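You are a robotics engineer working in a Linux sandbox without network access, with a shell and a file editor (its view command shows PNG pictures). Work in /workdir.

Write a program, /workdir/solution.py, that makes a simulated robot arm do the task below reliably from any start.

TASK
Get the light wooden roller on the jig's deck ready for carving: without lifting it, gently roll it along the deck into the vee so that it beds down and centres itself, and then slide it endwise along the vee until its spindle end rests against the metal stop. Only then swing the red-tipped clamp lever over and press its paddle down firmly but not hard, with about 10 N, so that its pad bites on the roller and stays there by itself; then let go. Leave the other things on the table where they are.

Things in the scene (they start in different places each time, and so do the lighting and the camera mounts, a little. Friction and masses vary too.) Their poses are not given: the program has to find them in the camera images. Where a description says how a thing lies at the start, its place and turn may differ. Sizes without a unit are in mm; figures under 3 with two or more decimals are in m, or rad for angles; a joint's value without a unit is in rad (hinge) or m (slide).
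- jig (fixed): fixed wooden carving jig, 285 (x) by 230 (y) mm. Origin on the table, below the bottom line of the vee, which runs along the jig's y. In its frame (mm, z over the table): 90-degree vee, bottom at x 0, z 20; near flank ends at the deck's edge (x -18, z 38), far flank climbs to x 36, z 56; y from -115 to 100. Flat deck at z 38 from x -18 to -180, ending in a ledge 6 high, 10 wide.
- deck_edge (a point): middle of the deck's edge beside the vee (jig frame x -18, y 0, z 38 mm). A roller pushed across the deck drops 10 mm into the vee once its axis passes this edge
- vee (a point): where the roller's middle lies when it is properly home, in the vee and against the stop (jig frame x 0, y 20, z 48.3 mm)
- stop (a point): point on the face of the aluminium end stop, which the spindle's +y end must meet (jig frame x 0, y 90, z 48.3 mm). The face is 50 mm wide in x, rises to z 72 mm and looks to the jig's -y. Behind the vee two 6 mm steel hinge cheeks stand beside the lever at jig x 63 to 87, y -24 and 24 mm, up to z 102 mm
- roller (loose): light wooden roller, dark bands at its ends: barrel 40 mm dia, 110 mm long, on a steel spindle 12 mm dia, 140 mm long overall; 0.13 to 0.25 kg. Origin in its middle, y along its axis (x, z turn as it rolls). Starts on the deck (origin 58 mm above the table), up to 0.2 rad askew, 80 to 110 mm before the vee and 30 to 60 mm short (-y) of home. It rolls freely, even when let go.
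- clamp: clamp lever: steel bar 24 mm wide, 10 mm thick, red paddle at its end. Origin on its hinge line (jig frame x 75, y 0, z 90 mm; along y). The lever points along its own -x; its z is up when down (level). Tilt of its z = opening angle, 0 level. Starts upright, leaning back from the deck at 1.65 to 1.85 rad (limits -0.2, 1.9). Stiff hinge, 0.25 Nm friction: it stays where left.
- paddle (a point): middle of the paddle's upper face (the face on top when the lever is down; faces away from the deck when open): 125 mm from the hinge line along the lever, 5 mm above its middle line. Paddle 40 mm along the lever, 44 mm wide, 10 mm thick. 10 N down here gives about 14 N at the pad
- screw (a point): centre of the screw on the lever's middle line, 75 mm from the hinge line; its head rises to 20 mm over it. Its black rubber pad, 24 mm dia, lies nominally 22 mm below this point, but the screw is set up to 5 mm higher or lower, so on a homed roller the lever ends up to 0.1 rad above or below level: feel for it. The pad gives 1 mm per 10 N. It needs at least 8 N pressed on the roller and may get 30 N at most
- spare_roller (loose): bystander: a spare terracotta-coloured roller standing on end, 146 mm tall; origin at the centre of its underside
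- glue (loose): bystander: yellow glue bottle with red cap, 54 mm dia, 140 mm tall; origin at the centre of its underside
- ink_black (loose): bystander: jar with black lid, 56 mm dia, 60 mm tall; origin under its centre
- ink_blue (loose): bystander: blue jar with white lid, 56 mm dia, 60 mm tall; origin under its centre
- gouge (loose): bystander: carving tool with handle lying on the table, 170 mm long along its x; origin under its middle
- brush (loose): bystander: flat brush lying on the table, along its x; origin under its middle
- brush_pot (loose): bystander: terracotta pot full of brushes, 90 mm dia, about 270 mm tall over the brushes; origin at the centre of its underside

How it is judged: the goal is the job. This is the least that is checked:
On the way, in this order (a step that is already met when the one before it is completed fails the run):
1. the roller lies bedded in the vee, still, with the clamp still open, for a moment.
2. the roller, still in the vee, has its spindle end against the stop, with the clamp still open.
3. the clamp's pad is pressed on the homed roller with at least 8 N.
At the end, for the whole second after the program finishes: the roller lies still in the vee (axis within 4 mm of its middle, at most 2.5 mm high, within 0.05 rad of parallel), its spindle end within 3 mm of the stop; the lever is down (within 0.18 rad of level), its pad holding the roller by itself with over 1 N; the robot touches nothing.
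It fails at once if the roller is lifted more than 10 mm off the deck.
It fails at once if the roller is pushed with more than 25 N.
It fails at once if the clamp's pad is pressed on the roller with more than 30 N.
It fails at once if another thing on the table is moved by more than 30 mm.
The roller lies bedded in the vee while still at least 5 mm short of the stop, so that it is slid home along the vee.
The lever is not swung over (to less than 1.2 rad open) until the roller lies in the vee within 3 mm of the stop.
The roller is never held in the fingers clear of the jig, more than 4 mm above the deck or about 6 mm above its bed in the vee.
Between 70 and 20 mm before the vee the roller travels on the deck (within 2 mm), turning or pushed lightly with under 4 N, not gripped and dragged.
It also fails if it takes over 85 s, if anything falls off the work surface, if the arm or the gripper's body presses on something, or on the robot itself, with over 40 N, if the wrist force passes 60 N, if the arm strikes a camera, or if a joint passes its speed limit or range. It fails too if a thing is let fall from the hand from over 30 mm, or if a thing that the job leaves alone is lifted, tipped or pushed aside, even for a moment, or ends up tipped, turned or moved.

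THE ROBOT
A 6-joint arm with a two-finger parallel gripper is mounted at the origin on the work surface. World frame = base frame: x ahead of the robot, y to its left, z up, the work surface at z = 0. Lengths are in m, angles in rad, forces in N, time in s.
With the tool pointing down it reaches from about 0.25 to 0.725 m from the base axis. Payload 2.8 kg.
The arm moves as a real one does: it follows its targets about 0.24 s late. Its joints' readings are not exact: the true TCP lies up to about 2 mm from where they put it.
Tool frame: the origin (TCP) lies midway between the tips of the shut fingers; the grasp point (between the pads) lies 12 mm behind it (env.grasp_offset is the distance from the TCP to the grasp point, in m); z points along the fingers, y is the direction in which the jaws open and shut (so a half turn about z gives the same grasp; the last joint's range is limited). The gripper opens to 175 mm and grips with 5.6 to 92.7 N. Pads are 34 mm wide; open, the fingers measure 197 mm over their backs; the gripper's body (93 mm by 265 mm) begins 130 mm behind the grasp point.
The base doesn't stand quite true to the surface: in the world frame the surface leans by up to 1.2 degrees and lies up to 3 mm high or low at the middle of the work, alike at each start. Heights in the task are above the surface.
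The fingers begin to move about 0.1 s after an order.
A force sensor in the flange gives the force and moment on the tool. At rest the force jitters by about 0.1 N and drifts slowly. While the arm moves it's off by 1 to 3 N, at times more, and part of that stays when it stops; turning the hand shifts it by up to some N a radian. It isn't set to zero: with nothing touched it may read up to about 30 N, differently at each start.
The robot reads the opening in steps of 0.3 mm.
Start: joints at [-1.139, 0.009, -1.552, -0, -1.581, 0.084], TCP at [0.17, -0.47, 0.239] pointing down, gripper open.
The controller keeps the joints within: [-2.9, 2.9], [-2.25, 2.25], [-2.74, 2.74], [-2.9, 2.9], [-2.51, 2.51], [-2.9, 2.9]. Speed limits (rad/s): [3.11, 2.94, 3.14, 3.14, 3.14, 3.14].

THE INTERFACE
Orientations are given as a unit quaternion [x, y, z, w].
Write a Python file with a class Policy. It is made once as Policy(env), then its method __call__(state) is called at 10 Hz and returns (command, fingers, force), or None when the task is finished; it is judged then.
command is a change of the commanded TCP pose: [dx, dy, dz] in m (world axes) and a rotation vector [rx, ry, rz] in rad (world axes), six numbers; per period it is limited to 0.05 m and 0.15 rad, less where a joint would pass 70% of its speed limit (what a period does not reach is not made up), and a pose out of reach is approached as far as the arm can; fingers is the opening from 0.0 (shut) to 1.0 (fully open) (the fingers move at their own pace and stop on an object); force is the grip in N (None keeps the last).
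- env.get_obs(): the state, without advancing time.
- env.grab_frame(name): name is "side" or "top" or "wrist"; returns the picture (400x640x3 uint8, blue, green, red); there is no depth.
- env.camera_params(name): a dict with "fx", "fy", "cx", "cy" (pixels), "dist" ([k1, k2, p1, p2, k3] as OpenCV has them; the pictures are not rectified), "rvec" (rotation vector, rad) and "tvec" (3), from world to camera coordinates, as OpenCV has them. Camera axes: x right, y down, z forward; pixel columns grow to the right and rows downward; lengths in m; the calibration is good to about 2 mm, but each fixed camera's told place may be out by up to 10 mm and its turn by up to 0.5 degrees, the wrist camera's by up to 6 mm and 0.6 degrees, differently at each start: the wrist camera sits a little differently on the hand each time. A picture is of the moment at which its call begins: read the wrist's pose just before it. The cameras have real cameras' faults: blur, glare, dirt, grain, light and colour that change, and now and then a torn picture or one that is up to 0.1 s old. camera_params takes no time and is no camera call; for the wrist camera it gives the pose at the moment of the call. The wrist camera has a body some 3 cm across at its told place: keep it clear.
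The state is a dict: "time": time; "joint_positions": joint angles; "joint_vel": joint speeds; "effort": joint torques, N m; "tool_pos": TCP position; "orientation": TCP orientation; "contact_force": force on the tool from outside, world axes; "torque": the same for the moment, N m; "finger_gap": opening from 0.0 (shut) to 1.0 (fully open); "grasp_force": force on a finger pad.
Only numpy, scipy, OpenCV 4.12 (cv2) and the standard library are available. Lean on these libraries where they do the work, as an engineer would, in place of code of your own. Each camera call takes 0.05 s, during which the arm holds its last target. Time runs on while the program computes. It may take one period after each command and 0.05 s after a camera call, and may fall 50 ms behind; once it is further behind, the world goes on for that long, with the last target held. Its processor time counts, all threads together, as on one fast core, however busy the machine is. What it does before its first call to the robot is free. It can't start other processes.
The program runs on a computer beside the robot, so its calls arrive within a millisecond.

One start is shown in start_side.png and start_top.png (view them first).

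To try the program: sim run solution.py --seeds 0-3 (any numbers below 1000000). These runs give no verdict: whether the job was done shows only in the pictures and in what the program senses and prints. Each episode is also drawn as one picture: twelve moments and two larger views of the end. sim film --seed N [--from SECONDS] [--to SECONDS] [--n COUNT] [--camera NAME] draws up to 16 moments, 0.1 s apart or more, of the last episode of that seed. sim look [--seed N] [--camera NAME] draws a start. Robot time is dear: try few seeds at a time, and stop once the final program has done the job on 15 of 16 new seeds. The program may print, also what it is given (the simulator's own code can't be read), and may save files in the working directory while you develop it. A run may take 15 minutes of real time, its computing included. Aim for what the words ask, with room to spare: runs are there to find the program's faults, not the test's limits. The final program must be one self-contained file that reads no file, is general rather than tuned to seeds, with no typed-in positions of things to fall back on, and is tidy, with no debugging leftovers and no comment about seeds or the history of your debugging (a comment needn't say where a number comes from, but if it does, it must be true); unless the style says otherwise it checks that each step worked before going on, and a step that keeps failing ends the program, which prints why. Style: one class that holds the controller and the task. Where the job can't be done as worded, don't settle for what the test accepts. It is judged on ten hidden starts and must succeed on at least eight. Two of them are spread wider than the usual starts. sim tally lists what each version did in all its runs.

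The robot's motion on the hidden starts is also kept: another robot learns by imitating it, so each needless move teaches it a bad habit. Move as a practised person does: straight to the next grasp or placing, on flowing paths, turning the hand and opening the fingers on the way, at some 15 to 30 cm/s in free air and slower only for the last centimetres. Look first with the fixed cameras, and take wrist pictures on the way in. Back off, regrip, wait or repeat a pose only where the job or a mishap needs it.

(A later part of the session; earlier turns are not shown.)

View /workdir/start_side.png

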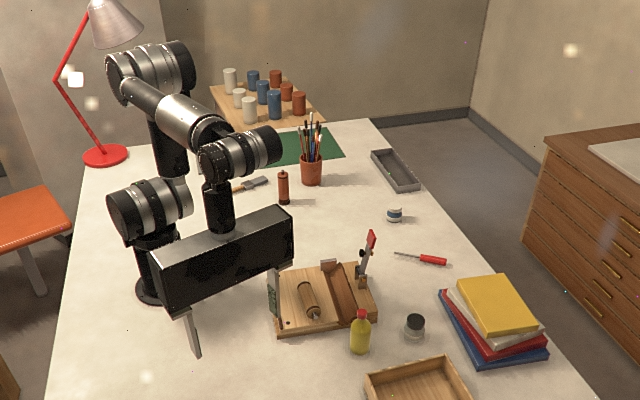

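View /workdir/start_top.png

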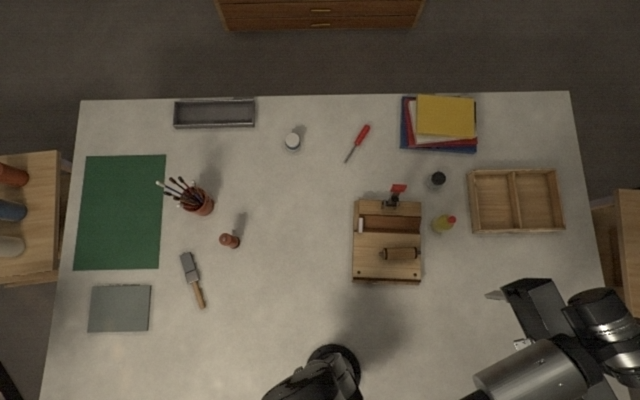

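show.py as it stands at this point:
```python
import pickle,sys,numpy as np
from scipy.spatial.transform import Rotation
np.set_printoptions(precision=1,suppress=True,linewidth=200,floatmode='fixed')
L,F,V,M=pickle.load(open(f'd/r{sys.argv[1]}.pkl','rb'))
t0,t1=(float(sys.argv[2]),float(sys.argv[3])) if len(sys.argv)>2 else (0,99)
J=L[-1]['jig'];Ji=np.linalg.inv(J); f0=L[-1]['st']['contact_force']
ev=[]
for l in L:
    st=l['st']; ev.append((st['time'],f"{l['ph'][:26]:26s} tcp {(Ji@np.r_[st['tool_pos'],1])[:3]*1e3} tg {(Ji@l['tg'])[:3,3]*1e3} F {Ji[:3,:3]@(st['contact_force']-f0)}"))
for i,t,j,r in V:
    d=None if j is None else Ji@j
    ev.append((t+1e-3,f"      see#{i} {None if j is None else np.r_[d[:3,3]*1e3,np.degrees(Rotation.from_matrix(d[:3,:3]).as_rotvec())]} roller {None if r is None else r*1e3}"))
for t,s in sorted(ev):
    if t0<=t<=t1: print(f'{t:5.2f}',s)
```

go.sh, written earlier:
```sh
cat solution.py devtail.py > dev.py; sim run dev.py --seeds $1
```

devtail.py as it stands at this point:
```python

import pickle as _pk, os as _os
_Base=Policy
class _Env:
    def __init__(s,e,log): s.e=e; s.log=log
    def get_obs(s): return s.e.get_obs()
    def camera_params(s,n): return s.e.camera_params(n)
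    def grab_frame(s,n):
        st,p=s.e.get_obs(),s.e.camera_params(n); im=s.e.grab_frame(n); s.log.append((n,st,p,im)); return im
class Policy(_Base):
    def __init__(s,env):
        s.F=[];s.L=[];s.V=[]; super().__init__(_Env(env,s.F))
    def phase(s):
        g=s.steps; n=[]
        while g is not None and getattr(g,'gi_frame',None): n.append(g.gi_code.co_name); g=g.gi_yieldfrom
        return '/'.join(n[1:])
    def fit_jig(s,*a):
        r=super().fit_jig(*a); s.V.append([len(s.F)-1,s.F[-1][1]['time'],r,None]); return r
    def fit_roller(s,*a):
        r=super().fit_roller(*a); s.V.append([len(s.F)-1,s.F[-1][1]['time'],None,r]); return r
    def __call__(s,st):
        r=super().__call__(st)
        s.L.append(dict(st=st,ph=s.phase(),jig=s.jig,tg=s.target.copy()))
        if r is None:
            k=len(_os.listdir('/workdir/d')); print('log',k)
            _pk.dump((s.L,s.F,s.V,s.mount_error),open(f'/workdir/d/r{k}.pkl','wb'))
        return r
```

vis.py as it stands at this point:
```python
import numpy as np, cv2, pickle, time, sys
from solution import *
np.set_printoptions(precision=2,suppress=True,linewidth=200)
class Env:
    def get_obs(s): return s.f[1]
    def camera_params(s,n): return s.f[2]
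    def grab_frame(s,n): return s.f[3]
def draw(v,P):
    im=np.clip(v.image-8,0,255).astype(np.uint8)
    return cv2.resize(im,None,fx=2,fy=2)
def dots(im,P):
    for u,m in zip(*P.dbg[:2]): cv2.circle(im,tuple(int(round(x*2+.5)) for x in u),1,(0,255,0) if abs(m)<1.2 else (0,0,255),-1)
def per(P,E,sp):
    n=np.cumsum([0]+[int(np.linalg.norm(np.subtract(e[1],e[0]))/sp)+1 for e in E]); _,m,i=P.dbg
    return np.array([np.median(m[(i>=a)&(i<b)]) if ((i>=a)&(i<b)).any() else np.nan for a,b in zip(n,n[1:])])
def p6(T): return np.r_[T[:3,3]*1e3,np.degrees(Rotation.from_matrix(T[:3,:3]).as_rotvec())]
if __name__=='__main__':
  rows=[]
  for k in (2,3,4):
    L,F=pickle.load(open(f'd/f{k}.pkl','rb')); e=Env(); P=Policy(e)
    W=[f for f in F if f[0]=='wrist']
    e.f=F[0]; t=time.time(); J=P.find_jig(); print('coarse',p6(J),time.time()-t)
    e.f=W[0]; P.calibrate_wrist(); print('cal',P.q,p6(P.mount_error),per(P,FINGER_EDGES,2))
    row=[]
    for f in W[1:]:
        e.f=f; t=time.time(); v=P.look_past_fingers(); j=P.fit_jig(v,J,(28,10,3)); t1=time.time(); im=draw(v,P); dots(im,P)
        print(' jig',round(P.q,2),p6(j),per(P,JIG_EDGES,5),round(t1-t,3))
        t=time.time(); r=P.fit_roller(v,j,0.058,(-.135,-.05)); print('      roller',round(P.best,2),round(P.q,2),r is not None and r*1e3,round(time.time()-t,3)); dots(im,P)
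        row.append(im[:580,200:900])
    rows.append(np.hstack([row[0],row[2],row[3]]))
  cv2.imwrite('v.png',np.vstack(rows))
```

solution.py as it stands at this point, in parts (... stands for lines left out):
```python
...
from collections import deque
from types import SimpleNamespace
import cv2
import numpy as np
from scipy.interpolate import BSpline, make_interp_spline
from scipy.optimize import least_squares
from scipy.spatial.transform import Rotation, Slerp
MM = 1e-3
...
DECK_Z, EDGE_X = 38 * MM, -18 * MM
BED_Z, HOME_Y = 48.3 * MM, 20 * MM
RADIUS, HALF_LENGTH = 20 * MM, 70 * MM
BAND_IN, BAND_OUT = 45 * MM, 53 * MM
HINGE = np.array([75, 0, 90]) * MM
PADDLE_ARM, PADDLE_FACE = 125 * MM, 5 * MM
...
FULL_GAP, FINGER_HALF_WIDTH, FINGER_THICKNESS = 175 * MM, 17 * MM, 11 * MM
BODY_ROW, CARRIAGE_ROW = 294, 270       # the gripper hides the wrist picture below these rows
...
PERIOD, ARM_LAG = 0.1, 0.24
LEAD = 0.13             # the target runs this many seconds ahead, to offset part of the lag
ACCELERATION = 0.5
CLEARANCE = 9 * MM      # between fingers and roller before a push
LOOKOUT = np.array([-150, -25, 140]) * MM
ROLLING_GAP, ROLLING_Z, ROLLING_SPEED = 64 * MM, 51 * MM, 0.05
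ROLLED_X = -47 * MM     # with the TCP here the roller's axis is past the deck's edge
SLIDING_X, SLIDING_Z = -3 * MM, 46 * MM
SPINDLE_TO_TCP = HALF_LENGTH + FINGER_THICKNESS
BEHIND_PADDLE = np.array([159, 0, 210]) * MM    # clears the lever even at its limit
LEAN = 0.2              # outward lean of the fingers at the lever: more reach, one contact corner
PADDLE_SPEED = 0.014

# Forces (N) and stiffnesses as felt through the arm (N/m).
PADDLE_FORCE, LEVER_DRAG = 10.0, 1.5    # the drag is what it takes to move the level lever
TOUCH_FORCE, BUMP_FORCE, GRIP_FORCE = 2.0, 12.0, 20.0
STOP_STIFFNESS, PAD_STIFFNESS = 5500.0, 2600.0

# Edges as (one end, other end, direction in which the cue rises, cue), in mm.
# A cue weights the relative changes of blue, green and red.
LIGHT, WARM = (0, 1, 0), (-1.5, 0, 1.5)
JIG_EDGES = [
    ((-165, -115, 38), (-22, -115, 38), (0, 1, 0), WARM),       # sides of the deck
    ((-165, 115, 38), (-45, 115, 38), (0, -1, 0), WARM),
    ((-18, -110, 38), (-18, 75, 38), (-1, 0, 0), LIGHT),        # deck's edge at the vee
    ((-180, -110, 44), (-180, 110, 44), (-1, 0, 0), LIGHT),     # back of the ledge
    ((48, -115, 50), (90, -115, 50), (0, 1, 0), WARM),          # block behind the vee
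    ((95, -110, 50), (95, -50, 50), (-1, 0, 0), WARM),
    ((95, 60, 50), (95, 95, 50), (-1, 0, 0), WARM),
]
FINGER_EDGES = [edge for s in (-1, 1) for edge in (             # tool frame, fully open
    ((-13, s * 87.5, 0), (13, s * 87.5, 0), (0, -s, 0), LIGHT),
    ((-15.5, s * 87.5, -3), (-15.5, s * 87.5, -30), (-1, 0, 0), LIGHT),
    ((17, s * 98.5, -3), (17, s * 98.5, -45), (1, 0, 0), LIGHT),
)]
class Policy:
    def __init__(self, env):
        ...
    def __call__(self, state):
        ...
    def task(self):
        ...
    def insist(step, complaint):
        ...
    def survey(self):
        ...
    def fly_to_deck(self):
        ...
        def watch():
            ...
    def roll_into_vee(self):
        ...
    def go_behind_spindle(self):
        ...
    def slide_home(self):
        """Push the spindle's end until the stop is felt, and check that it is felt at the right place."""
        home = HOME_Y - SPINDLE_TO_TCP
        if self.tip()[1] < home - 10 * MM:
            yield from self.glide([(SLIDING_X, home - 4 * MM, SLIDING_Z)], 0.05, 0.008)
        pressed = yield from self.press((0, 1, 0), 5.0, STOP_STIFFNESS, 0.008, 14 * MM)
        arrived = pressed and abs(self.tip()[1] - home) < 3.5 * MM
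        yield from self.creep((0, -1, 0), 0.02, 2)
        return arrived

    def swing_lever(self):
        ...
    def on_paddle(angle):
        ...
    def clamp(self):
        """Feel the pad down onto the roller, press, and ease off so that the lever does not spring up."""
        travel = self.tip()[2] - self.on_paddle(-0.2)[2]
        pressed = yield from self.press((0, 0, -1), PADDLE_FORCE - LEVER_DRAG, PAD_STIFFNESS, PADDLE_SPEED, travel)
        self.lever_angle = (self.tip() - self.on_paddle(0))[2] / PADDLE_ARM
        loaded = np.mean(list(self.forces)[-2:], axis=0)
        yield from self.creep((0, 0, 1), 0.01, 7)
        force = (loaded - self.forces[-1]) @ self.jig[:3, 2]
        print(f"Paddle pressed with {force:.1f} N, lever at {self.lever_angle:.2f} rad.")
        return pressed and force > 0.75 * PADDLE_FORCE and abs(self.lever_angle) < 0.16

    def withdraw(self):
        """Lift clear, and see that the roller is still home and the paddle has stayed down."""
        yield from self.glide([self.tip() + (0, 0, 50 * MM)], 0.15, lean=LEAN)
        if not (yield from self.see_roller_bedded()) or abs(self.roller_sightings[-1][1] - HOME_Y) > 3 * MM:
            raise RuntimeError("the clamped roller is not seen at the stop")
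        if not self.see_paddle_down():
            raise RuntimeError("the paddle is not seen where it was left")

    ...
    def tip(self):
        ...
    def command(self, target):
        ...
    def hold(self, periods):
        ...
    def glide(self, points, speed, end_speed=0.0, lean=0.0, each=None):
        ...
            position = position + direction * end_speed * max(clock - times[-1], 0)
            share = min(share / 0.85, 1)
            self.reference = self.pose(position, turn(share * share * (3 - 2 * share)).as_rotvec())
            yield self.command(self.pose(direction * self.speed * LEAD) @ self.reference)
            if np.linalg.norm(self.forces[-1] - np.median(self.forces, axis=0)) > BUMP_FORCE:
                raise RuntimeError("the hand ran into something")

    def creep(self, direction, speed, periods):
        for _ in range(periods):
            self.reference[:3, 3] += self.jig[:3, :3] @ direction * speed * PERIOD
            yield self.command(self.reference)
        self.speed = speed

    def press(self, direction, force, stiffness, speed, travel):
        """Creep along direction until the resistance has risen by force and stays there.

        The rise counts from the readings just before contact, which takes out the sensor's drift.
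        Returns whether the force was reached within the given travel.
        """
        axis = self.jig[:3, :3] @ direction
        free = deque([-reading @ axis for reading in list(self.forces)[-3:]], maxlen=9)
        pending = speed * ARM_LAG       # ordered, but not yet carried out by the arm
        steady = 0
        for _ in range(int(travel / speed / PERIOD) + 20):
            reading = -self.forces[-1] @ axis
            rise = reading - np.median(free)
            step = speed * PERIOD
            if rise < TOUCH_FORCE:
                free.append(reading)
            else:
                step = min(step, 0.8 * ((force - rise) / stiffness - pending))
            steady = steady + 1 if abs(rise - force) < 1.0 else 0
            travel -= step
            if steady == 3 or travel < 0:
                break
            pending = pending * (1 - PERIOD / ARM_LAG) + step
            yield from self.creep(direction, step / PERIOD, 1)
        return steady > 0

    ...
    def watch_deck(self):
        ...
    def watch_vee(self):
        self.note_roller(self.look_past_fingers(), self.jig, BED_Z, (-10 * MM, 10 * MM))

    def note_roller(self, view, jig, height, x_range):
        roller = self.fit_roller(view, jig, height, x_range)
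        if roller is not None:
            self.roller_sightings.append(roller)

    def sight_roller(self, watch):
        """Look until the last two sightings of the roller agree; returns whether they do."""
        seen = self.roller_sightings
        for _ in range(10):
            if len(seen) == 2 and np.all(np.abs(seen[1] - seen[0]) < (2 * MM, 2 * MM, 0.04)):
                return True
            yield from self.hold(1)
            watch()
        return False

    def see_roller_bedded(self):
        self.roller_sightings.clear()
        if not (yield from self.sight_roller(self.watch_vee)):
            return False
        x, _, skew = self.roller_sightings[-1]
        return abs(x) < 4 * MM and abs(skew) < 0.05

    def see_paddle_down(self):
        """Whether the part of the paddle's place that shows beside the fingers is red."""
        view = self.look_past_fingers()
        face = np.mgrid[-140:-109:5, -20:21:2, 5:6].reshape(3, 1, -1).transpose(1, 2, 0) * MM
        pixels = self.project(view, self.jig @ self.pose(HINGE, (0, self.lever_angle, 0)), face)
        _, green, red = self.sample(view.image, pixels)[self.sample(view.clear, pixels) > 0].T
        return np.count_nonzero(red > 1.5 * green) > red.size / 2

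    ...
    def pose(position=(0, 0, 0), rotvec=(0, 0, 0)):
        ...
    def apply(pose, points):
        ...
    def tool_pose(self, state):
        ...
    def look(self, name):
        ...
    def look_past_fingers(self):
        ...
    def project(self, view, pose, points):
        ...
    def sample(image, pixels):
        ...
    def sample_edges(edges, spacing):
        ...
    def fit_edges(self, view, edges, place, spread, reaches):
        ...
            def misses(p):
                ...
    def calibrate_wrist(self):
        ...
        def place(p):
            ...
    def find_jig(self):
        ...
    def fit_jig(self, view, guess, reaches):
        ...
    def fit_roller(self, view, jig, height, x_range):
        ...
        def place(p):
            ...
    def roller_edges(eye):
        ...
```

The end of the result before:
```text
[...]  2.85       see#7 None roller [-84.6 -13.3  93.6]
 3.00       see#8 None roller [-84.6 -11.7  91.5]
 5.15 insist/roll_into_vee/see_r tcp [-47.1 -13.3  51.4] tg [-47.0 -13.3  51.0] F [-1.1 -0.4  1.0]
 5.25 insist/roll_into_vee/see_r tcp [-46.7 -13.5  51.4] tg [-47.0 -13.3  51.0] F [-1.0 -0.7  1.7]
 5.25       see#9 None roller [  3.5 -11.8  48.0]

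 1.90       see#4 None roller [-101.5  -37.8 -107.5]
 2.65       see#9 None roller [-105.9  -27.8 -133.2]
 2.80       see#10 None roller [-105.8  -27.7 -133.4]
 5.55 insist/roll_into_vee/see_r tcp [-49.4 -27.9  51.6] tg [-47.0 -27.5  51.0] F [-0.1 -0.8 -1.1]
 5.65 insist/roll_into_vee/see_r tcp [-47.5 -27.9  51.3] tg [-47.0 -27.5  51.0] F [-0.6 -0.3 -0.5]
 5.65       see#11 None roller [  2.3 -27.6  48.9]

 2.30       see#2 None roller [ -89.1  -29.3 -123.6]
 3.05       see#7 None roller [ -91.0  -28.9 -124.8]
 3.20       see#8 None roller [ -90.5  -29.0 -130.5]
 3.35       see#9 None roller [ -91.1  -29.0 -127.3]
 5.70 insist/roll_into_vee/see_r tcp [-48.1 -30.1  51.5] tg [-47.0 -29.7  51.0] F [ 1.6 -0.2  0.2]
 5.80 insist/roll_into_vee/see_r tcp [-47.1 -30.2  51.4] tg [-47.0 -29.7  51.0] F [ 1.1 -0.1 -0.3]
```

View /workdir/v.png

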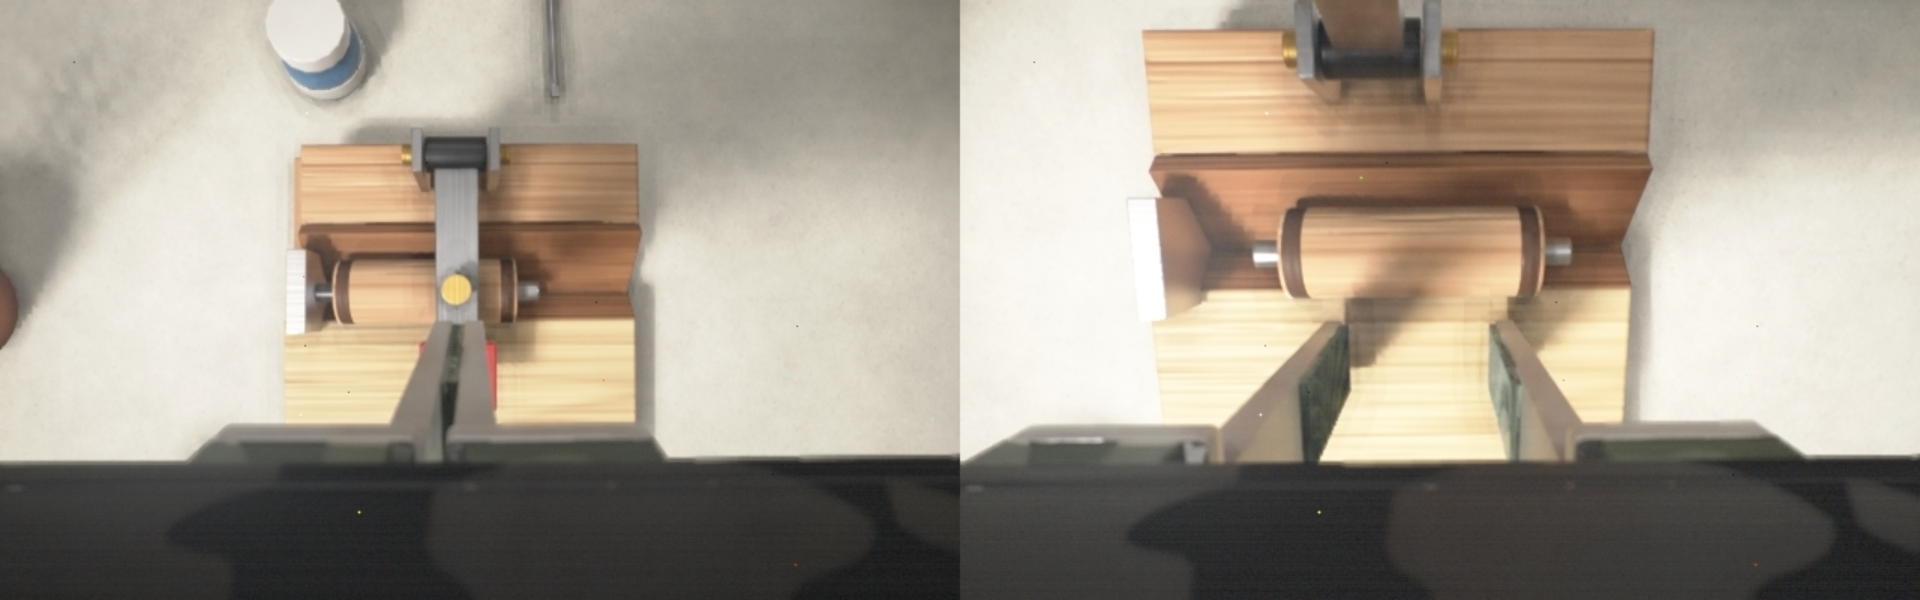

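```bash
cd /workdir; python3 - <<'E'
s=open('solution.py').read()
def rp(a,b):
    global s
    assert a in s,a
    s=s.replace(a,b)
rp("        yield from self.creep((0, -1, 0), 0.02, 2)\n","        yield from self.ease_off((0, -1, 0), 0.025, 0.1 * MM)\n")
rp("        yield from self.creep((0, 0, 1), 0.01, 7)\n","        yield from self.ease_off((0, 0, 1), 0.012, 2.5 * MM)\n")
rp("self.tip() + (0, 0, 50 * MM)], 0.15, lean=LEAN)","self.tip() + (0, 0, 25 * MM), self.tip() + (-40 * MM, 0, 50 * MM)], 0.2, lean=LEAN)")
a=s.index("    def creep(self"); b=s.index("    def press(self")
s=s[:a]+'''    def nudge(self, direction, step):
        self.reference[:3, 3] += self.jig[:3, :3] @ direction * step
        self.speed = abs(step) / PERIOD
        return self.command(self.reference)

    def ease_off(self, direction, speed, distance):
        """Unload a contact gradually. The joints stick at first, so go by the measured movement."""
        start = self.tip()
        for _ in range(20):
            yield self.nudge(direction, speed * PERIOD)
            if (self.tip() - start) @ direction > distance:
                break
        self.forces = deque([self.forces[-1]], self.forces.maxlen)

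'''+s[b:]
rp("yield from self.creep(direction, step / PERIOD, 1)","yield self.nudge(direction, step)")
rp("if abs(rise - force) < 1.0 else 0","if rise > force - 0.6 else 0")
rp("(0, 1, 0), 5.0, STOP","(0, 1, 0), STOP_FORCE, STOP")
rp("PADDLE_FORCE, LEVER_DRAG = 10.0, 1.5 ","STOP_FORCE = 4.0\nPADDLE_FORCE, LEVER_DRAG = 10.0, 1.0 ")
a=s.index("    def sight_roller"); b=s.index("    def see_paddle_down")
s=s[:a]+'''    def sight_roller(self, watch, wanted=lambda x, y, skew: True):
        """Look until two sightings in a row show the roller still and as wanted; returns whether they do."""
        seen = self.roller_sightings
        for _ in range(12):
            if len(seen) == 2 and np.all(np.abs(seen[1] - seen[0]) < (2 * MM, 2 * MM, 0.04)) and wanted(*seen[1]):
                return True
            yield from self.hold(1)
            watch()
        return False

    def see_roller_bedded(self):
        self.roller_sightings.clear()
        return (yield from self.sight_roller(self.watch_vee, lambda x, y, skew: abs(x) < 4 * MM and abs(skew) < 0.05))

'''+s[b:]
rp("face = np.mgrid[-140:-109:5","face = np.mgrid[-130:-109:5")
rp("that shows beside the fingers","that the fingers leave in view")
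open('solution.py','w').write(s)
E
cat solution.py devtail.py > t.py; cat >> t.py <<'E'
    def withdraw(s):
        yield from s.hold(25)
        z=s.on_paddle(s.lever_angle)[2]
        for i in range(60):
            yield s.nudge((0,0,-1),0.0003)
            if s.tip()[2]<z: break
        yield from s.ease_off((0,0,1),0.012,0.0025)
        yield from super().withdraw()
E
sim run t.py --seeds 0; python3 show.py 11 4.5 99 | grep -v swing | cut -c1-130
```

```text
seed 0: ran (24.95 s, 0.05 s of it while the program computed)
  peaks (forces smoothed over 0.04 s; joint_speed as a share of its limit): {'wrist_N': 12.14, 'joint_speed': 0.28}
  printed:
    Paddle pressed with 10.7 N, lever at -0.07 rad.
    Done: the roller is clamped in the vee against the stop.
    log 11
seed 0 drawn, picture: /workdir/pics/film_12_0.png
1 run
 4.50 insist/roll_into_vee/glide tcp [-81.0 -13.6  51.7] tg [-64.6 -13.4  51.0] F [-0.9 -0.2  1.1]
 4.60 insist/roll_into_vee/glide tcp [-75.9 -13.6  51.7] tg [-59.6 -13.4  51.0] F [-0.9  0.2  1.3]
 4.70 insist/roll_into_vee/glide tcp [-70.8 -13.6  51.7] tg [-54.6 -13.4  51.0] F [-1.4 -0.8  1.6]
 4.80 insist/roll_into_vee/glide tcp [-65.7 -13.5  51.7] tg [-49.6 -13.4  51.0] F [-1.3 -0.6  0.7]
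 4.90 insist/roll_into_vee/glide tcp [-60.5 -13.4  51.7] tg [-44.6 -13.4  51.0] F [-0.7 -0.5  1.4]
 5.00 insist/roll_into_vee/glide tcp [-55.2 -13.3  51.7] tg [-45.2 -13.4  51.0] F [-0.7 -0.6  1.4]
 5.10 insist/roll_into_vee/glide tcp [-50.2 -13.2  51.6] tg [-46.9 -13.4  51.0] F [-1.3 -0.4  0.5]
 5.20 insist/roll_into_vee/see_r tcp [-47.3 -13.4  51.4] tg [-47.0 -13.4  51.0] F [-0.7 -0.9  0.8]
 5.30 insist/roll_into_vee/see_r tcp [-46.7 -13.6  51.4] tg [-47.0 -13.4  51.0] F [-0.8 -0.3  1.1]
 5.30       see#9 None roller [  1.6 -12.4 -10.9]
 5.45 go_behind_spindle/glide    tcp [-46.7 -13.6  51.6] tg [-47.0 -22.7  51.0] F [-1.1 -0.3  1.4]
 5.45       see#10 None roller [  0.9 -12.3   0.3]
 5.60 go_behind_spindle/glide    tcp [-46.6 -13.9  51.7] tg [-46.9 -36.7  51.0] F [-1.4 -0.2  1.3]
 5.70 go_behind_spindle/glide    tcp [-45.9 -16.6  51.6] tg [-46.5 -55.5  51.0] F [-0.5  0.8  1.7]
 5.80 go_behind_spindle/glide    tcp [-46.3 -24.7  51.2] tg [-45.9 -70.6  51.0] F [-0.1  1.0  1.3]
 5.90 go_behind_spindle/glide    tcp [-46.8 -37.5  51.2] tg [-44.8 -85.6  51.0] F [-0.3 -1.2  2.2]
 6.00 go_behind_spindle/glide    tcp [-46.7 -52.3  51.7] tg [ -42.8 -100.5   51.0] F [0.3 1.3 2.3]
 6.10 go_behind_spindle/glide    tcp [-45.6 -67.1  51.9] tg [ -40.3 -106.6   51.0] F [-0.6  1.0  1.8]
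 6.20 go_behind_spindle/glide    tcp [-44.1 -81.5  52.0] tg [ -36.8 -106.5   51.0] F [-0.9 -0.8  1.8]
 6.30 go_behind_spindle/glide    tcp [-42.3 -93.1  51.9] tg [ -31.0 -102.3   50.9] F [-1.6 -2.2  1.4]
 6.40 go_behind_spindle/glide    tcp [ -40.3 -100.2   52.0] tg [ -17.3 -102.3   49.2] F [-1.2 -1.2  0.8]
 6.50 go_behind_spindle/glide    tcp [ -36.9 -102.5   52.1] tg [  -1.6 -102.3   45.8] F [-2.7 -0.9  1.0]
 6.60 go_behind_spindle/glide    tcp [ -28.9 -102.3   51.9] tg [  1.2 -97.0  45.2] F [-2.0 -1.0  1.4]
 6.70 go_behind_spindle/glide    tcp [ -17.9 -101.9   50.1] tg [ -0.7 -89.4  45.6] F [ 1.1 -0.1  2.3]
 6.80 go_behind_spindle/glide    tcp [  -9.3 -100.6   47.4] tg [ -2.9 -86.7  46.0] F [-0.7 -0.0  0.8]
 6.90 insist/slide_home/glide    tcp [ -4.8 -98.4  46.0] tg [ -3.0 -80.5  46.0] F [-0.8 -1.1  2.3]
 7.00 insist/slide_home/glide    tcp [ -3.1 -94.1  46.1] tg [ -3.0 -75.5  46.0] F [-0.9 -0.5  1.3]
 7.10 insist/slide_home/glide    tcp [ -2.5 -88.7  46.7] tg [ -3.0 -70.5  46.0] F [-1.0 -0.7  1.5]
 7.20 insist/slide_home/glide    tcp [ -2.1 -82.9  47.0] tg [ -3.0 -65.5  46.0] F [-1.3 -0.9  1.1]
 7.30 insist/slide_home/glide    tcp [ -1.9 -77.5  46.9] tg [ -3.0 -61.1  46.0] F [-1.1 -1.4  1.0]
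 7.40 insist/slide_home/glide    tcp [ -1.7 -72.2  46.8] tg [ -3.0 -63.8  46.0] F [-1.1 -1.0  2.1]
 7.50 insist/slide_home/press    tcp [ -1.8 -67.6  46.8] tg [ -3.0 -64.0  46.0] F [-0.2 -0.6  1.6]
 7.60 insist/slide_home/press    tcp [ -2.1 -65.2  46.7] tg [ -3.0 -63.2  46.0] F [-0.1 -0.6  1.2]
 7.70 insist/slide_home/press    tcp [ -2.4 -64.6  46.6] tg [ -3.0 -62.4  46.0] F [-0.1 -0.9  1.2]
 7.80 insist/slide_home/press    tcp [ -2.6 -64.3  46.7] tg [ -3.0 -61.6  46.0] F [ 0.3 -0.5  1.0]
 7.90 insist/slide_home/press    tcp [ -2.6 -63.7  46.7] tg [ -3.0 -60.8  46.0] F [-0.2 -0.6  1.1]
 8.00 insist/slide_home/press    tcp [ -2.7 -63.0  46.6] tg [ -3.0 -60.0  46.0] F [-0.2 -1.0  1.2]
 8.10 insist/slide_home/press    tcp [ -2.7 -62.2  46.6] tg [ -3.0 -59.2  46.0] F [ 0.1 -0.5  1.5]
 8.20 insist/slide_home/press    tcp [ -2.8 -61.4  46.6] tg [ -3.0 -58.4  46.0] F [-0.2 -1.0  1.2]
 8.30 insist/slide_home/press    tcp [ -2.9 -61.0  46.6] tg [ -3.0 -60.7  46.0] F [ 2.3 -9.9  2.5]
 8.40 insist/slide_home/press    tcp [ -2.9 -61.0  46.7] tg [ -3.0 -60.7  46.0] F [  1.9 -11.1   2.8]
 8.50 insist/slide_home/ease_off tcp [ -2.9 -61.0  46.6] tg [ -3.0 -63.2  46.0] F [  2.1 -10.6   2.9]
 8.60 insist/slide_home/ease_off tcp [ -2.9 -61.0  46.6] tg [ -3.0 -65.7  46.0] F [  1.8 -10.8   3.1]
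 8.70 insist/slide_home/ease_off tcp [ -2.9 -61.0  46.7] tg [ -3.0 -68.2  46.0] F [  2.0 -10.1   2.9]
12.40 insist/clamp/press         tcp [-30.0  -0.3 121.0] tg [-31.4   0.0 114.5] F [-0.8 -0.7 -0.5]
12.50 insist/clamp/press         tcp [-30.7  -0.3 118.0] tg [-31.4   0.0 113.1] F [ 0.1 -0.5  0.6]
12.60 insist/clamp/press         tcp [-30.8  -0.2 116.9] tg [-31.4   0.0 111.7] F [-0.1 -0.5  1.2]
12.70 insist/clamp/press         tcp [-30.8  -0.1 116.2] tg [-31.4   0.0 110.3] F [-0.6 -0.8  1.1]
12.80 insist/clamp/press         tcp [-30.8   0.1 115.3] tg [-31.4   0.0 108.9] F [-1.0 -0.3  1.3]
12.90 insist/clamp/press         tcp [-30.9   0.1 113.7] tg [-31.4   0.0 107.5] F [-1.1 -0.3  1.1]
13.00 insist/clamp/press         tcp [-31.0  -0.0 111.9] tg [-31.4   0.0 106.1] F [-0.6 -0.5  1.0]
13.10 insist/clamp/press         tcp [-31.1  -0.1 110.2] tg [-31.4   0.0 104.7] F [-0.9  0.5  0.7]
13.20 insist/clamp/press         tcp [-31.2  -0.2 108.6] tg [-31.4   0.0 103.3] F [-1.1  0.1  1.5]
13.30 insist/clamp/press         tcp [-31.2  -0.2 107.2] tg [-31.4   0.0 101.9] F [-0.7 -0.4  0.4]
13.40 insist/clamp/press         tcp [-31.2  -0.3 105.8] tg [-31.4   0.0 100.5] F [-1.3 -0.2  1.1]
13.50 insist/clamp/press         tcp [-31.3  -0.3 104.3] tg [-31.4   0.0  99.1] F [-1.6 -0.1  1.0]
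13.60 insist/clamp/press         tcp [-31.3  -0.3 102.9] tg [-31.4   0.0  97.7] F [-1.5 -0.4  0.8]
13.70 insist/clamp/press         tcp [-31.3  -0.3 101.5] tg [-31.4   0.0  96.3] F [-1.1 -0.4  0.9]
13.80 insist/clamp/press         tcp [-31.3  -0.3 100.1] tg [-31.4   0.0  94.9] F [-1.3 -1.0  1.3]
13.90 insist/clamp/press         tcp [-31.3  -0.3  98.7] tg [-31.4   0.0  93.5] F [-1.6 -0.7  1.4]
14.00 insist/clamp/press         tcp [-31.3  -0.3  97.3] tg [-31.4   0.0  92.1] F [-1.5 -0.1  1.5]
14.10 insist/clamp/press         tcp [-31.3  -0.3  95.9] tg [-31.4   0.0  90.7] F [-1.8 -0.3  1.8]
14.20 insist/clamp/press         tcp [-31.2  -0.3  94.5] tg [-31.4   0.0  89.3] F [-1.2 -0.4  1.0]
14.30 insist/clamp/press         tcp [-31.2  -0.3  93.1] tg [-31.4   0.0  87.9] F [-1.2 -0.4  1.1]
14.40 insist/clamp/press         tcp [-31.2  -0.4  91.8] tg [-31.4   0.0  86.5] F [-1.2 -1.3  2.3]
14.50 insist/clamp/press         tcp [-31.2  -0.4  90.6] tg [-31.4   0.0  88.0] F [-3.1 -1.0  6.5]
14.60 insist/clamp/press         tcp [-31.2  -0.4  89.7] tg [-31.4   0.0  88.1] F [-4.3 -1.3  9.5]
14.70 insist/clamp/press         tcp [-31.1  -0.4  89.4] tg [-31.4   0.0  88.3] F [-4.6 -2.0 10.7]
14.80 insist/clamp/press         tcp [-31.1  -0.4  89.4] tg [-31.4   0.0  88.2] F [-4.9 -2.0 10.3]
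14.90 insist/clamp/ease_off      tcp [-31.1  -0.4  89.4] tg [-31.4   0.0  89.4] F [-5.0 -2.0 10.5]
15.00 insist/clamp/ease_off      tcp [-31.1  -0.4  89.4] tg [-31.4   0.0  90.6] F [-4.9 -1.9 10.3]
15.10 insist/clamp/ease_off      tcp [-31.1  -0.4  89.4] tg [-31.4   0.0  91.8] F [-4.6 -1.6 10.4]
15.20 insist/clamp/ease_off      tcp [-31.1  -0.4  89.4] tg [-31.4   0.0  93.0] F [-5.0 -2.1 10.4]
15.30 insist/clamp/ease_off      tcp [-31.1  -0.4  89.4] tg [-31.4   0.0  94.2] F [-4.6 -1.8 10.3]
15.40 insist/clamp/ease_off      tcp [-31.2  -0.4  89.5] tg [-31.4   0.0  95.4] F [-2.0 -0.5  6.0]
15.50 insist/clamp/ease_off      tcp [-31.2  -0.4  89.9] tg [-31.4   0.0  96.6] F [-1.1  0.3  4.3]
15.60 insist/clamp/ease_off      tcp [-31.4  -0.6  91.1] tg [-31.4   0.0  97.8] F [ 0.6 -0.4  0.6]
15.70 withdraw/hold              tcp [-31.8  -1.0  93.0] tg [-31.4   0.0  97.8] F [-0.3 -0.2 -0.3]
15.80 withdraw/hold              tcp [-31.4  -0.8  95.3] tg [-31.4   0.0  97.8] F [-0.4  0.1 -0.5]
15.90 withdraw/hold              tcp [-31.0  -0.6  97.0] tg [-31.4   0.0  97.8] F [-0.3 -0.1 -0.5]
16.00 withdraw/hold              tcp [-31.0  -0.6  97.7] tg [-31.4   0.0  97.8] F [-0.5 -0.0 -0.2]
16.10 withdraw/hold              tcp [-31.1  -0.4  98.0] tg [-31.4   0.0  97.8] F [-0.2  0.1 -0.3]
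16.20 withdraw/hold              tcp [-31.2  -0.3  98.2] tg [-31.4   0.0  97.8] F [-0.5 -0.3 -0.7]
16.30 withdraw/hold              tcp [-31.2  -0.2  98.3] tg [-31.4   0.0  97.8] F [-0.3 -0.3 -0.7]
16.40 withdraw/hold              tcp [-31.3  -0.2  98.3] tg [-31.4   0.0  97.8] F [-0.8 -0.4 -0.5]
16.50 withdraw/hold              tcp [-31.3  -0.1  98.3] tg [-31.4   0.0  97.8] F [-0.6 -0.1 -0.7]
16.60 withdraw/hold              tcp [-31.3  -0.1  98.4] tg [-31.4   0.0  97.8] F [-0.5 -0.3 -0.2]
16.70 withdraw/hold              tcp [-31.3  -0.1  98.4] tg [-31.4   0.0  97.8] F [-0.6 -0.2 -0.5]
16.80 withdraw/hold              tcp [-31.3  -0.1  98.4] tg [-31.4   0.0  97.8] F [-0.5 -0.1 -0.2]
16.90 withdraw/hold              tcp [-31.3  -0.1  98.4] tg [-31.4   0.0  97.8] F [-0.5  0.1 -0.4]
17.00 withdraw/hold              tcp [-31.3  -0.1  98.4] tg [-31.4   0.0  97.8] F [-0.6 -0.2 -0.3]
17.10 withdraw/hold              tcp [-31.3  -0.1  98.4] tg [-31.4   0.0  97.8] F [-0.5  0.1 -0.4]
17.20 withdraw/hold              tcp [-31.3  -0.1  98.4] tg [-31.4   0.0  97.8] F [-0.4 -0.3 -0.3]
17.30 withdraw/hold              tcp [-31.3  -0.1  98.4] tg [-31.4   0.0  97.8] F [-0.7 -0.4 -0.5]
17.40 withdraw/hold              tcp [-31.3  -0.1  98.4] tg [-31.4   0.0  97.8] F [-0.9 -0.3 -0.3]
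17.50 withdraw/hold              tcp [-31.3  -0.1  98.4] tg [-31.4   0.0  97.8] F [-0.7 -0.3 -0.4]
17.60 withdraw/hold              tcp [-31.3  -0.1  98.4] tg [-31.4   0.0  97.8] F [-0.5 -0.4 -0.6]
17.70 withdraw/hold              tcp [-31.3  -0.1  98.4] tg [-31.4   0.0  97.8] F [-0.5 -0.1 -0.5]
17.80 withdraw/hold              tcp [-31.3  -0.1  98.4] tg [-31.4   0.0  97.8] F [-0.7  0.2 -0.5]
17.90 withdraw/hold              tcp [-31.3  -0.1  98.4] tg [-31.4   0.0  97.8] F [-0.7 -0.1 -0.3]
18.00 withdraw/hold              tcp [-31.3  -0.1  98.4] tg [-31.4   0.0  97.8] F [-0.5  0.1 -0.3]
18.10 withdraw/hold              tcp [-31.3  -0.1  98.4] tg [-31.4   0.0  97.8] F [-0.4 -0.3 -0.6]
18.20 withdraw                   tcp [-31.3  -0.1  98.4] tg [-31.4   0.0  97.5] F [-0.6 -0.1 -0.6]
18.30 withdraw                   tcp [-31.3  -0.1  98.4] tg [-31.4   0.0  97.2] F [-0.2 -0.2 -0.4]
18.40 withdraw                   tcp [-31.3  -0.1  98.4] tg [-31.4   0.0  96.9] F [-0.4 -0.1 -0.6]
18.50 withdraw                   tcp [-31.3  -0.1  98.4] tg [-31.4   0.0  96.6] F [-0.6 -0.5 -0.4]
18.60 withdraw                   tcp [-31.3  -0.1  98.4] tg [-31.4   0.0  96.3] F [-0.9 -0.2 -0.2]
18.70 withdraw                   tcp [-31.3  -0.1  98.4] tg [-31.4   0.0  96.0] F [-0.3 -0.2 -0.6]
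18.80 withdraw                   tcp [-31.3  -0.1  98.4] tg [-31.4   0.0  95.7] F [-0.6 -0.2 -0.9]
18.90 withdraw                   tcp [-31.2  -0.0  98.4] tg [-31.4   0.0  95.4] F [-0.6 -0.2 -0.8]
19.00 withdraw                   tcp [-30.7   0.4  98.4] tg [-31.4   0.0  95.1] F [-0.4 -0.8 -0.4]
19.10 withdraw                   tcp [-30.8   0.3  97.9] tg [-31.4   0.0  94.8] F [-0.2 -0.3 -0.4]
19.20 withdraw                   tcp [-31.0   0.2  97.3] tg [-31.4   0.0  94.5] F [-0.5 -0.4  0.1]
19.30 withdraw                   tcp [-31.1   0.1  96.6] tg [-31.4   0.0  94.2] F [-0.9 -0.3 -0.2]
19.40 withdraw                   tcp [-31.2  -0.1  95.9] tg [-31.4   0.0  93.9] F [-0.6 -0.8 -0.7]
19.50 withdraw                   tcp [-31.3  -0.2  95.3] tg [-31.4   0.0  93.6] F [-0.5 -0.2 -0.1]
19.60 withdraw                   tcp [-31.3  -0.2  94.9] tg [-31.4   0.0  93.3] F [-0.1  0.1 -0.2]
19.70 withdraw                   tcp [-31.3  -0.2  94.6] tg [-31.4   0.0  93.0] F [-0.2 -0.1 -0.5]
19.80 withdraw                   tcp [-31.3  -0.2  94.3] tg [-31.4   0.0  92.7] F [-0.5  0.3  0.1]
19.90 withdraw                   tcp [-31.3  -0.2  93.9] tg [-31.4   0.0  92.4] F [-0.8 -0.3 -0.0]
20.00 withdraw                   tcp [-31.3  -0.2  93.6] tg [-31.4   0.0  92.1] F [-0.3 -0.0  0.1]
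20.10 withdraw                   tcp [-31.4  -0.2  93.3] tg [-31.4   0.0  91.8] F [-0.4 -0.3  0.2]
20.20 withdraw                   tcp [-31.4  -0.2  93.0] tg [-31.4   0.0  91.5] F [-0.2 -0.2  0.3]
20.30 withdraw                   tcp [-31.4  -0.1  92.7] tg [-31.4   0.0  91.2] F [-0.4 -0.1  0.3]
20.40 withdraw                   tcp [-31.4  -0.1  92.4] tg [-31.4   0.0  90.9] F [-0.5 -0.3  0.1]
20.50 withdraw                   tcp [-31.4  -0.1  92.1] tg [-31.4   0.0  90.6] F [-0.1 -0.2 -0.1]
20.60 withdraw                   tcp [-31.4  -0.1  91.8] tg [-31.4   0.0  90.3] F [ 0.0 -0.0  0.0]
20.70 withdraw                   tcp [-31.3  -0.3  91.5] tg [-31.4   0.0  90.0] F [-0.1 -0.0 -0.3]
20.80 withdraw                   tcp [-31.2  -0.3  91.3] tg [-31.4   0.0  89.7] F [-0.5 -0.1  1.4]
20.90 withdraw                   tcp [-31.2  -0.3  91.2] tg [-31.4   0.0  89.4] F [-1.8  0.0  3.9]
21.00 withdraw                   tcp [-31.2  -0.3  91.0] tg [-31.4   0.0  89.1] F [-2.7 -0.2  4.8]
21.10 withdraw                   tcp [-31.2  -0.3  90.7] tg [-31.4   0.0  88.8] F [-3.0  0.3  6.0]
21.20 withdraw                   tcp [-31.2  -0.3  90.4] tg [-31.4   0.0  88.5] F [-3.3  0.2  6.9]
21.30 withdraw                   tcp [-31.2  -0.3  90.2] tg [-31.4   0.0  88.2] F [-3.8  0.5  7.4]
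21.40 withdraw                   tcp [-31.2  -0.3  90.0] tg [-31.4   0.0  87.9] F [-4.0  0.5  8.4]
21.50 withdraw                   tcp [-31.1  -0.3  89.8] tg [-31.4   0.0  87.6] F [-4.5  0.2  8.9]
21.60 withdraw                   tcp [-31.1  -0.3  89.6] tg [-31.4   0.0  87.3] F [-4.4  0.1 10.0]
21.70 withdraw/ease_off          tcp [-31.1  -0.3  89.3] tg [-31.4   0.0  88.5] F [-5.3 -0.1 10.5]
21.80 withdraw/ease_off          tcp [-31.1  -0.3  89.2] tg [-31.4   0.0  89.7] F [-5.1  0.2 11.1]
21.90 withdraw/ease_off          tcp [-31.1  -0.3  89.2] tg [-31.4   0.0  90.9] F [-5.4  0.3 11.1]
22.00 withdraw/ease_off          tcp [-31.1  -0.3  89.2] tg [-31.4   0.0  92.1] F [-5.4  0.3 11.4]
22.10 withdraw/ease_off          tcp [-31.1  -0.3  89.2] tg [-31.4   0.0  93.3] F [-5.4  0.3 11.4]
22.20 withdraw/ease_off          tcp [-31.2  -0.4  89.2] tg [-31.4   0.0  94.5] F [-3.7  1.1 10.4]
22.30 withdraw/ease_off          tcp [-31.2  -0.4  89.4] tg [-31.4   0.0  95.7] F [-2.1  2.3  5.9]
22.40 withdraw/ease_off          tcp [-31.2  -0.4  90.0] tg [-31.4   0.0  96.9] F [-1.5  3.0  3.8]
22.50 withdraw/ease_off          tcp [-31.7  -0.9  91.3] tg [-31.4   0.0  98.1] F [-0.4 -0.0 -0.1]
22.60 withdraw/withdraw/glide    tcp [-32.0  -1.2  93.3] tg [-33.4  -0.6 109.6] F [-1.2 -0.2 -0.1]
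22.70 withdraw/withdraw/glide    tcp [-31.7  -1.0  96.0] tg [-41.8  -1.1 122.7] F [-0.4  0.1 -0.9]
22.80 withdraw/withdraw/glide    tcp [-32.3  -1.7 101.1] tg [-57.5  -1.3 136.1] F [-0.2  0.3 -1.7]
22.90 withdraw/withdraw/glide    tcp [-35.3  -2.9 109.9] tg [-69.8  -1.2 143.1] F [ 0.4  0.3 -0.9]
23.00 withdraw/withdraw/glide    tcp [-41.7  -2.0 122.8] tg [-74.7  -1.2 145.4] F [-1.0 -0.7 -0.1]
23.10 withdraw/withdraw/glide    tcp [-51.4  -0.8 134.2] tg [-75.1  -1.2 145.3] F [-1.7  0.6  0.7]
23.20 withdraw/withdraw/glide    tcp [-60.8  -0.3 141.4] tg [-72.1  -1.2 143.4] F [-2.3 -0.1  0.7]
23.30 withdraw/withdraw/see_roll tcp [-67.5  -0.2 144.3] tg [-72.0  -1.2 143.3] F [-1.0 -0.1  0.8]
23.40 withdraw/withdraw/see_roll tcp [-70.4  -0.5 144.4] tg [-72.0  -1.2 143.3] F [-0.4 -0.2  0.1]
23.40       see#11 None roller [ 0.3 19.7  0.7]
23.55                            tcp [-71.6  -1.2 143.6] tg [-72.0  -1.2 143.3] F [0.0 0.0 0.0]
23.55       see#12 None roller [ 0.7 19.8  1.8]
```

```bash
cd /workdir; cp solution.py soldbg.py; sed -i 's/from solution import/from soldbg import/' vis.py; sed -i '/self\.dbg = /d;/self\.q = /d;/self\.best = /d' solution.py
sed -i 's/0.025, 0.1 \* MM)/0.03, 0.3 * MM)/; s/0.05, 0.008)/0.05, STOP_SPEED)/; s/STOP_STIFFNESS, 0.008/STOP_STIFFNESS, STOP_SPEED/; s/^PADDLE_SPEED = 0.014/STOP_SPEED, PADDLE_SPEED = 0.007, 0.014/' solution.py
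cat > summ.py <<'E'
import pickle,sys,numpy as np,cv2
from scipy.spatial.transform import Rotation
np.set_printoptions(precision=1,suppress=True,linewidth=200,floatmode='fixed')
ims=[]
for k in range(int(sys.argv[1]),int(sys.argv[2])+1):
    L,F,V,M=pickle.load(open(f'd/r{k}.pkl','rb')); J=L[-1]['jig'];Ji=np.linalg.inv(J)
    tip=lambda l:(Ji@np.r_[l['st']['tool_pos'],1])[:3]*1e3
    ph=lambda s:[l for l in L if s in l['ph']]
    ro=[(t,r*1e3) for i,t,j,r in V if r is not None]; deck=[r for t,r in ro if r[0]<-30]; vee=[r for t,r in ro if r[0]>-30 and t<9]
    js=[(Ji@j)[:3,3]*1e3 for i,t,j,r in V if j is not None]
    print(k,'jig',np.r_[J[:3,3]*1e3,np.degrees(Rotation.from_matrix(J[:3,:3]).as_rotvec())],'mount',M[:3,3]*1e3,'frames',len(F),'jigfits',len(js),'fails',sum(j is None and r is None for i,t,j,r in V),'maxdev',np.abs(js).max(0))
    try:
        sp=ph('slide_home/ease')[0]; s0=np.median([l['st']['contact_force'] for l in ph('slide_home/press')[:5]],0)
        print('   deck',deck[-1],'vee',vee[-1],len(vee),'end',ro[-1][1],'stop',tip(sp),'F',Ji[:3,:3]@(sp['st']['contact_force']-s0),'q3max %.2f'%max(l['st']['joint_positions'][2] for l in L),'q6',np.round([f(l['st']['joint_positions'][5] for l in L) for f in (min,max)],1), 'waits',len(ph('sight_roller')))
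    except Exception as e: print('  ',e)
    ims.append(F[-1][3][:300,60:580])
while len(ims)%4: ims.append(ims[0]*0)
cv2.imwrite('v.png',np.vstack([np.hstack(ims[i:i+4]) for i in range(0,len(ims),4)]))
E
sh go.sh 5-12 | grep -v drawn; python3 summ.py 12 19
```

View /workdir/v.png

```text
seed 5: ran (19.15 s)
  peaks (forces smoothed over 0.04 s; joint_speed as a share of its limit): {'wrist_N': 10.63, 'joint_speed': 0.26}
  printed:
    Paddle pressed with 9.4 N, lever at -0.08 rad.
    Done: the roller is clamped in the vee against the stop.
    log 12
seed 6: ran (18.55 s)
  peaks (forces smoothed over 0.04 s; joint_speed as a share of its limit): {'wrist_N': 11.8, 'joint_speed': 0.29}
  printed:
    Paddle pressed with 10.9 N, lever at 0.04 rad.
    Stopped: the clamped roller is not seen at the stop.
    log 15
seed 7: ran (18.67 s, 0.07 s of it while the program computed)
  peaks (forces smoothed over 0.04 s; joint_speed as a share of its limit): {'wrist_N': 11.08, 'joint_speed': 0.29}
  printed:
    Paddle pressed with 10.7 N, lever at -0.02 rad.
    Done: the roller is clamped in the vee against the stop.
    log 13
seed 8: ran (17.7 s, 0.05 s of it while the program computed)
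  peaks (forces smoothed over 0.04 s; joint_speed as a share of its limit): {'wrist_N': 11.24, 'joint_speed': 0.26}
  printed:
    Paddle pressed with 10.7 N, lever at -0.01 rad.
    Done: the roller is clamped in the vee against the stop.
    log 14
seed 9: ran (17.25 s)
  peaks (forces smoothed over 0.04 s; joint_speed as a share of its limit): {'wrist_N': 11.72, 'joint_speed': 0.25}
  printed:
    Paddle pressed with 10.3 N, lever at 0.00 rad.
    Done: the roller is clamped in the vee against the stop.
    log 16
seed 10: ran (20.45 s)
  peaks (forces smoothed over 0.04 s; joint_speed as a share of its limit): {'wrist_N': 11.12, 'joint_speed': 0.24}
  printed:
    Paddle pressed with 10.5 N, lever at -0.07 rad.
    Stopped: the clamped roller is not seen at the stop.
    log 17
seed 11: ran (14.25 s)
  peaks (forces smoothed over 0.04 s; joint_speed as a share of its limit): {'wrist_N': 1.48, 'joint_speed': 0.29}
  printed:
    Stopped: the roller cannot be found on the deck.
    log 18
seed 12: ran (21.15 s, 0.05 s of it while the program computed)
  peaks (forces smoothed over 0.04 s; joint_speed as a share of its limit): {'wrist_N': 10.63, 'joint_speed': 0.28}
  printed:
    Paddle pressed with 9.8 N, lever at -0.08 rad.
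    Stopped: the clamped roller is not seen at the stop.
    log 19
8 run
12 jig [581.0  65.0   1.4   0.0   0.0  -7.3] mount [3.1 1.7 1.7] frames 13 jigfits 6 fails 0 maxdev [1.3 1.4 1.1]
   deck [-107.5  -29.2 -179.6] vee [  0.5 -35.0  -7.9] 2 end [ 1.0 18.7  4.2] stop [ -2.9 -61.6  46.6] F [ 1.4 -9.8  0.5] q3max -1.09 q6 [0.1 0.4] waits 4
13 jig [570.6 169.0   3.3  -0.8   0.1  -9.5] mount [-2.3 -1.1 -1.9] frames 16 jigfits 9 fails 1 maxdev [ 4.0 10.1 34.3]
   deck [-100.1  -14.3  130.5] vee [ 1.3 -9.8 -0.5] 2 end [ 0.7 19.0  4.1] stop [ -2.9 -60.7  46.6] F [ 1.9 -7.9  1.7] q3max -1.07 q6 [0.1 0.7] waits 6
14 jig [543.6  45.7   1.0   0.0   0.1  10.1] mount [-3.0 -1.3 -1.6] frames 15 jigfits 7 fails 0 maxdev [0.6 2.0 0.6]
   deck [-83.8 -28.7 -47.9] vee [  0.0 -27.0  -7.9] 3 end [ 1.1 18.8 -1.1] stop [ -3.0 -61.8  46.7] F [-0.2 -8.1 -0.7] q3max -1.20 q6 [-0.2  0.2] waits 5
15 jig [502.6  37.0   1.4  -0.1   0.0  -4.5] mount [-2.1  1.7 -4.8] frames 23 jigfits 6 fails 5 maxdev [3.7 1.3 8.8]
   deck [-78.3 -21.7 -65.7] vee [  1.7 -22.1  15.5] 2 end [-4.8 18.3  4.2] stop [ -2.7 -62.1  46.8] F [ 0.1 -6.1 -0.2] q3max -1.38 q6 [0.0 0.3] waits 14
16 jig [526.6  -8.7   2.5   0.0  -0.1  15.1] mount [-0.9  2.9 -1.8] frames 13 jigfits 6 fails 0 maxdev [0.9 1.7 1.3]
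   deck [-86.9 -30.6  40.6] vee [ -1.0 -31.7  -3.6] 2 end [-1.0 18.8  0.6] stop [ -2.9 -61.9  46.7] F [ 0.8 -4.2 -1.3] q3max -1.25 q6 [-0.4  0.2] waits 4
17 jig [577.2 -71.2   0.6   0.4  -0.0 -12.0] mount [-4.6 -4.1  2.4] frames 25 jigfits 6 fails 13 maxdev [1.2 3.8 3.7]
   deck [-94.3 -36.0 136.4] vee [ -0.1 -32.9 -11.0] 3 end [ 0.8 19.4 11.6] stop [ -2.9 -61.5  46.5] F [-0.2 -7.5 -0.7] q3max -1.08 q6 [-0.1  0.2] waits 17
18 jig [535.0  46.6   1.3   0.0   0.0 -16.2] mount [-6.1  3.0  1.9] frames 45 jigfits 19 fails 34 maxdev [0.5 1.9 2.4]
   list index out of range
19 jig [564.6 102.2   4.5  -0.2   0.2 -11.7] mount [-5.7 -0.7 -4.7] frames 22 jigfits 6 fails 12 maxdev [0.8 1.0 9.7]
   deck [ -98.3  -34.4 -151.9] vee [  1.9 -33.6  -3.1] 2 end [  1.9 -33.6  -3.1] stop [ -2.9 -59.8  46.6] F [ 0.5 -7.0  1.6] q3max -1.14 q6 [0.1 0.6] waits 14
```

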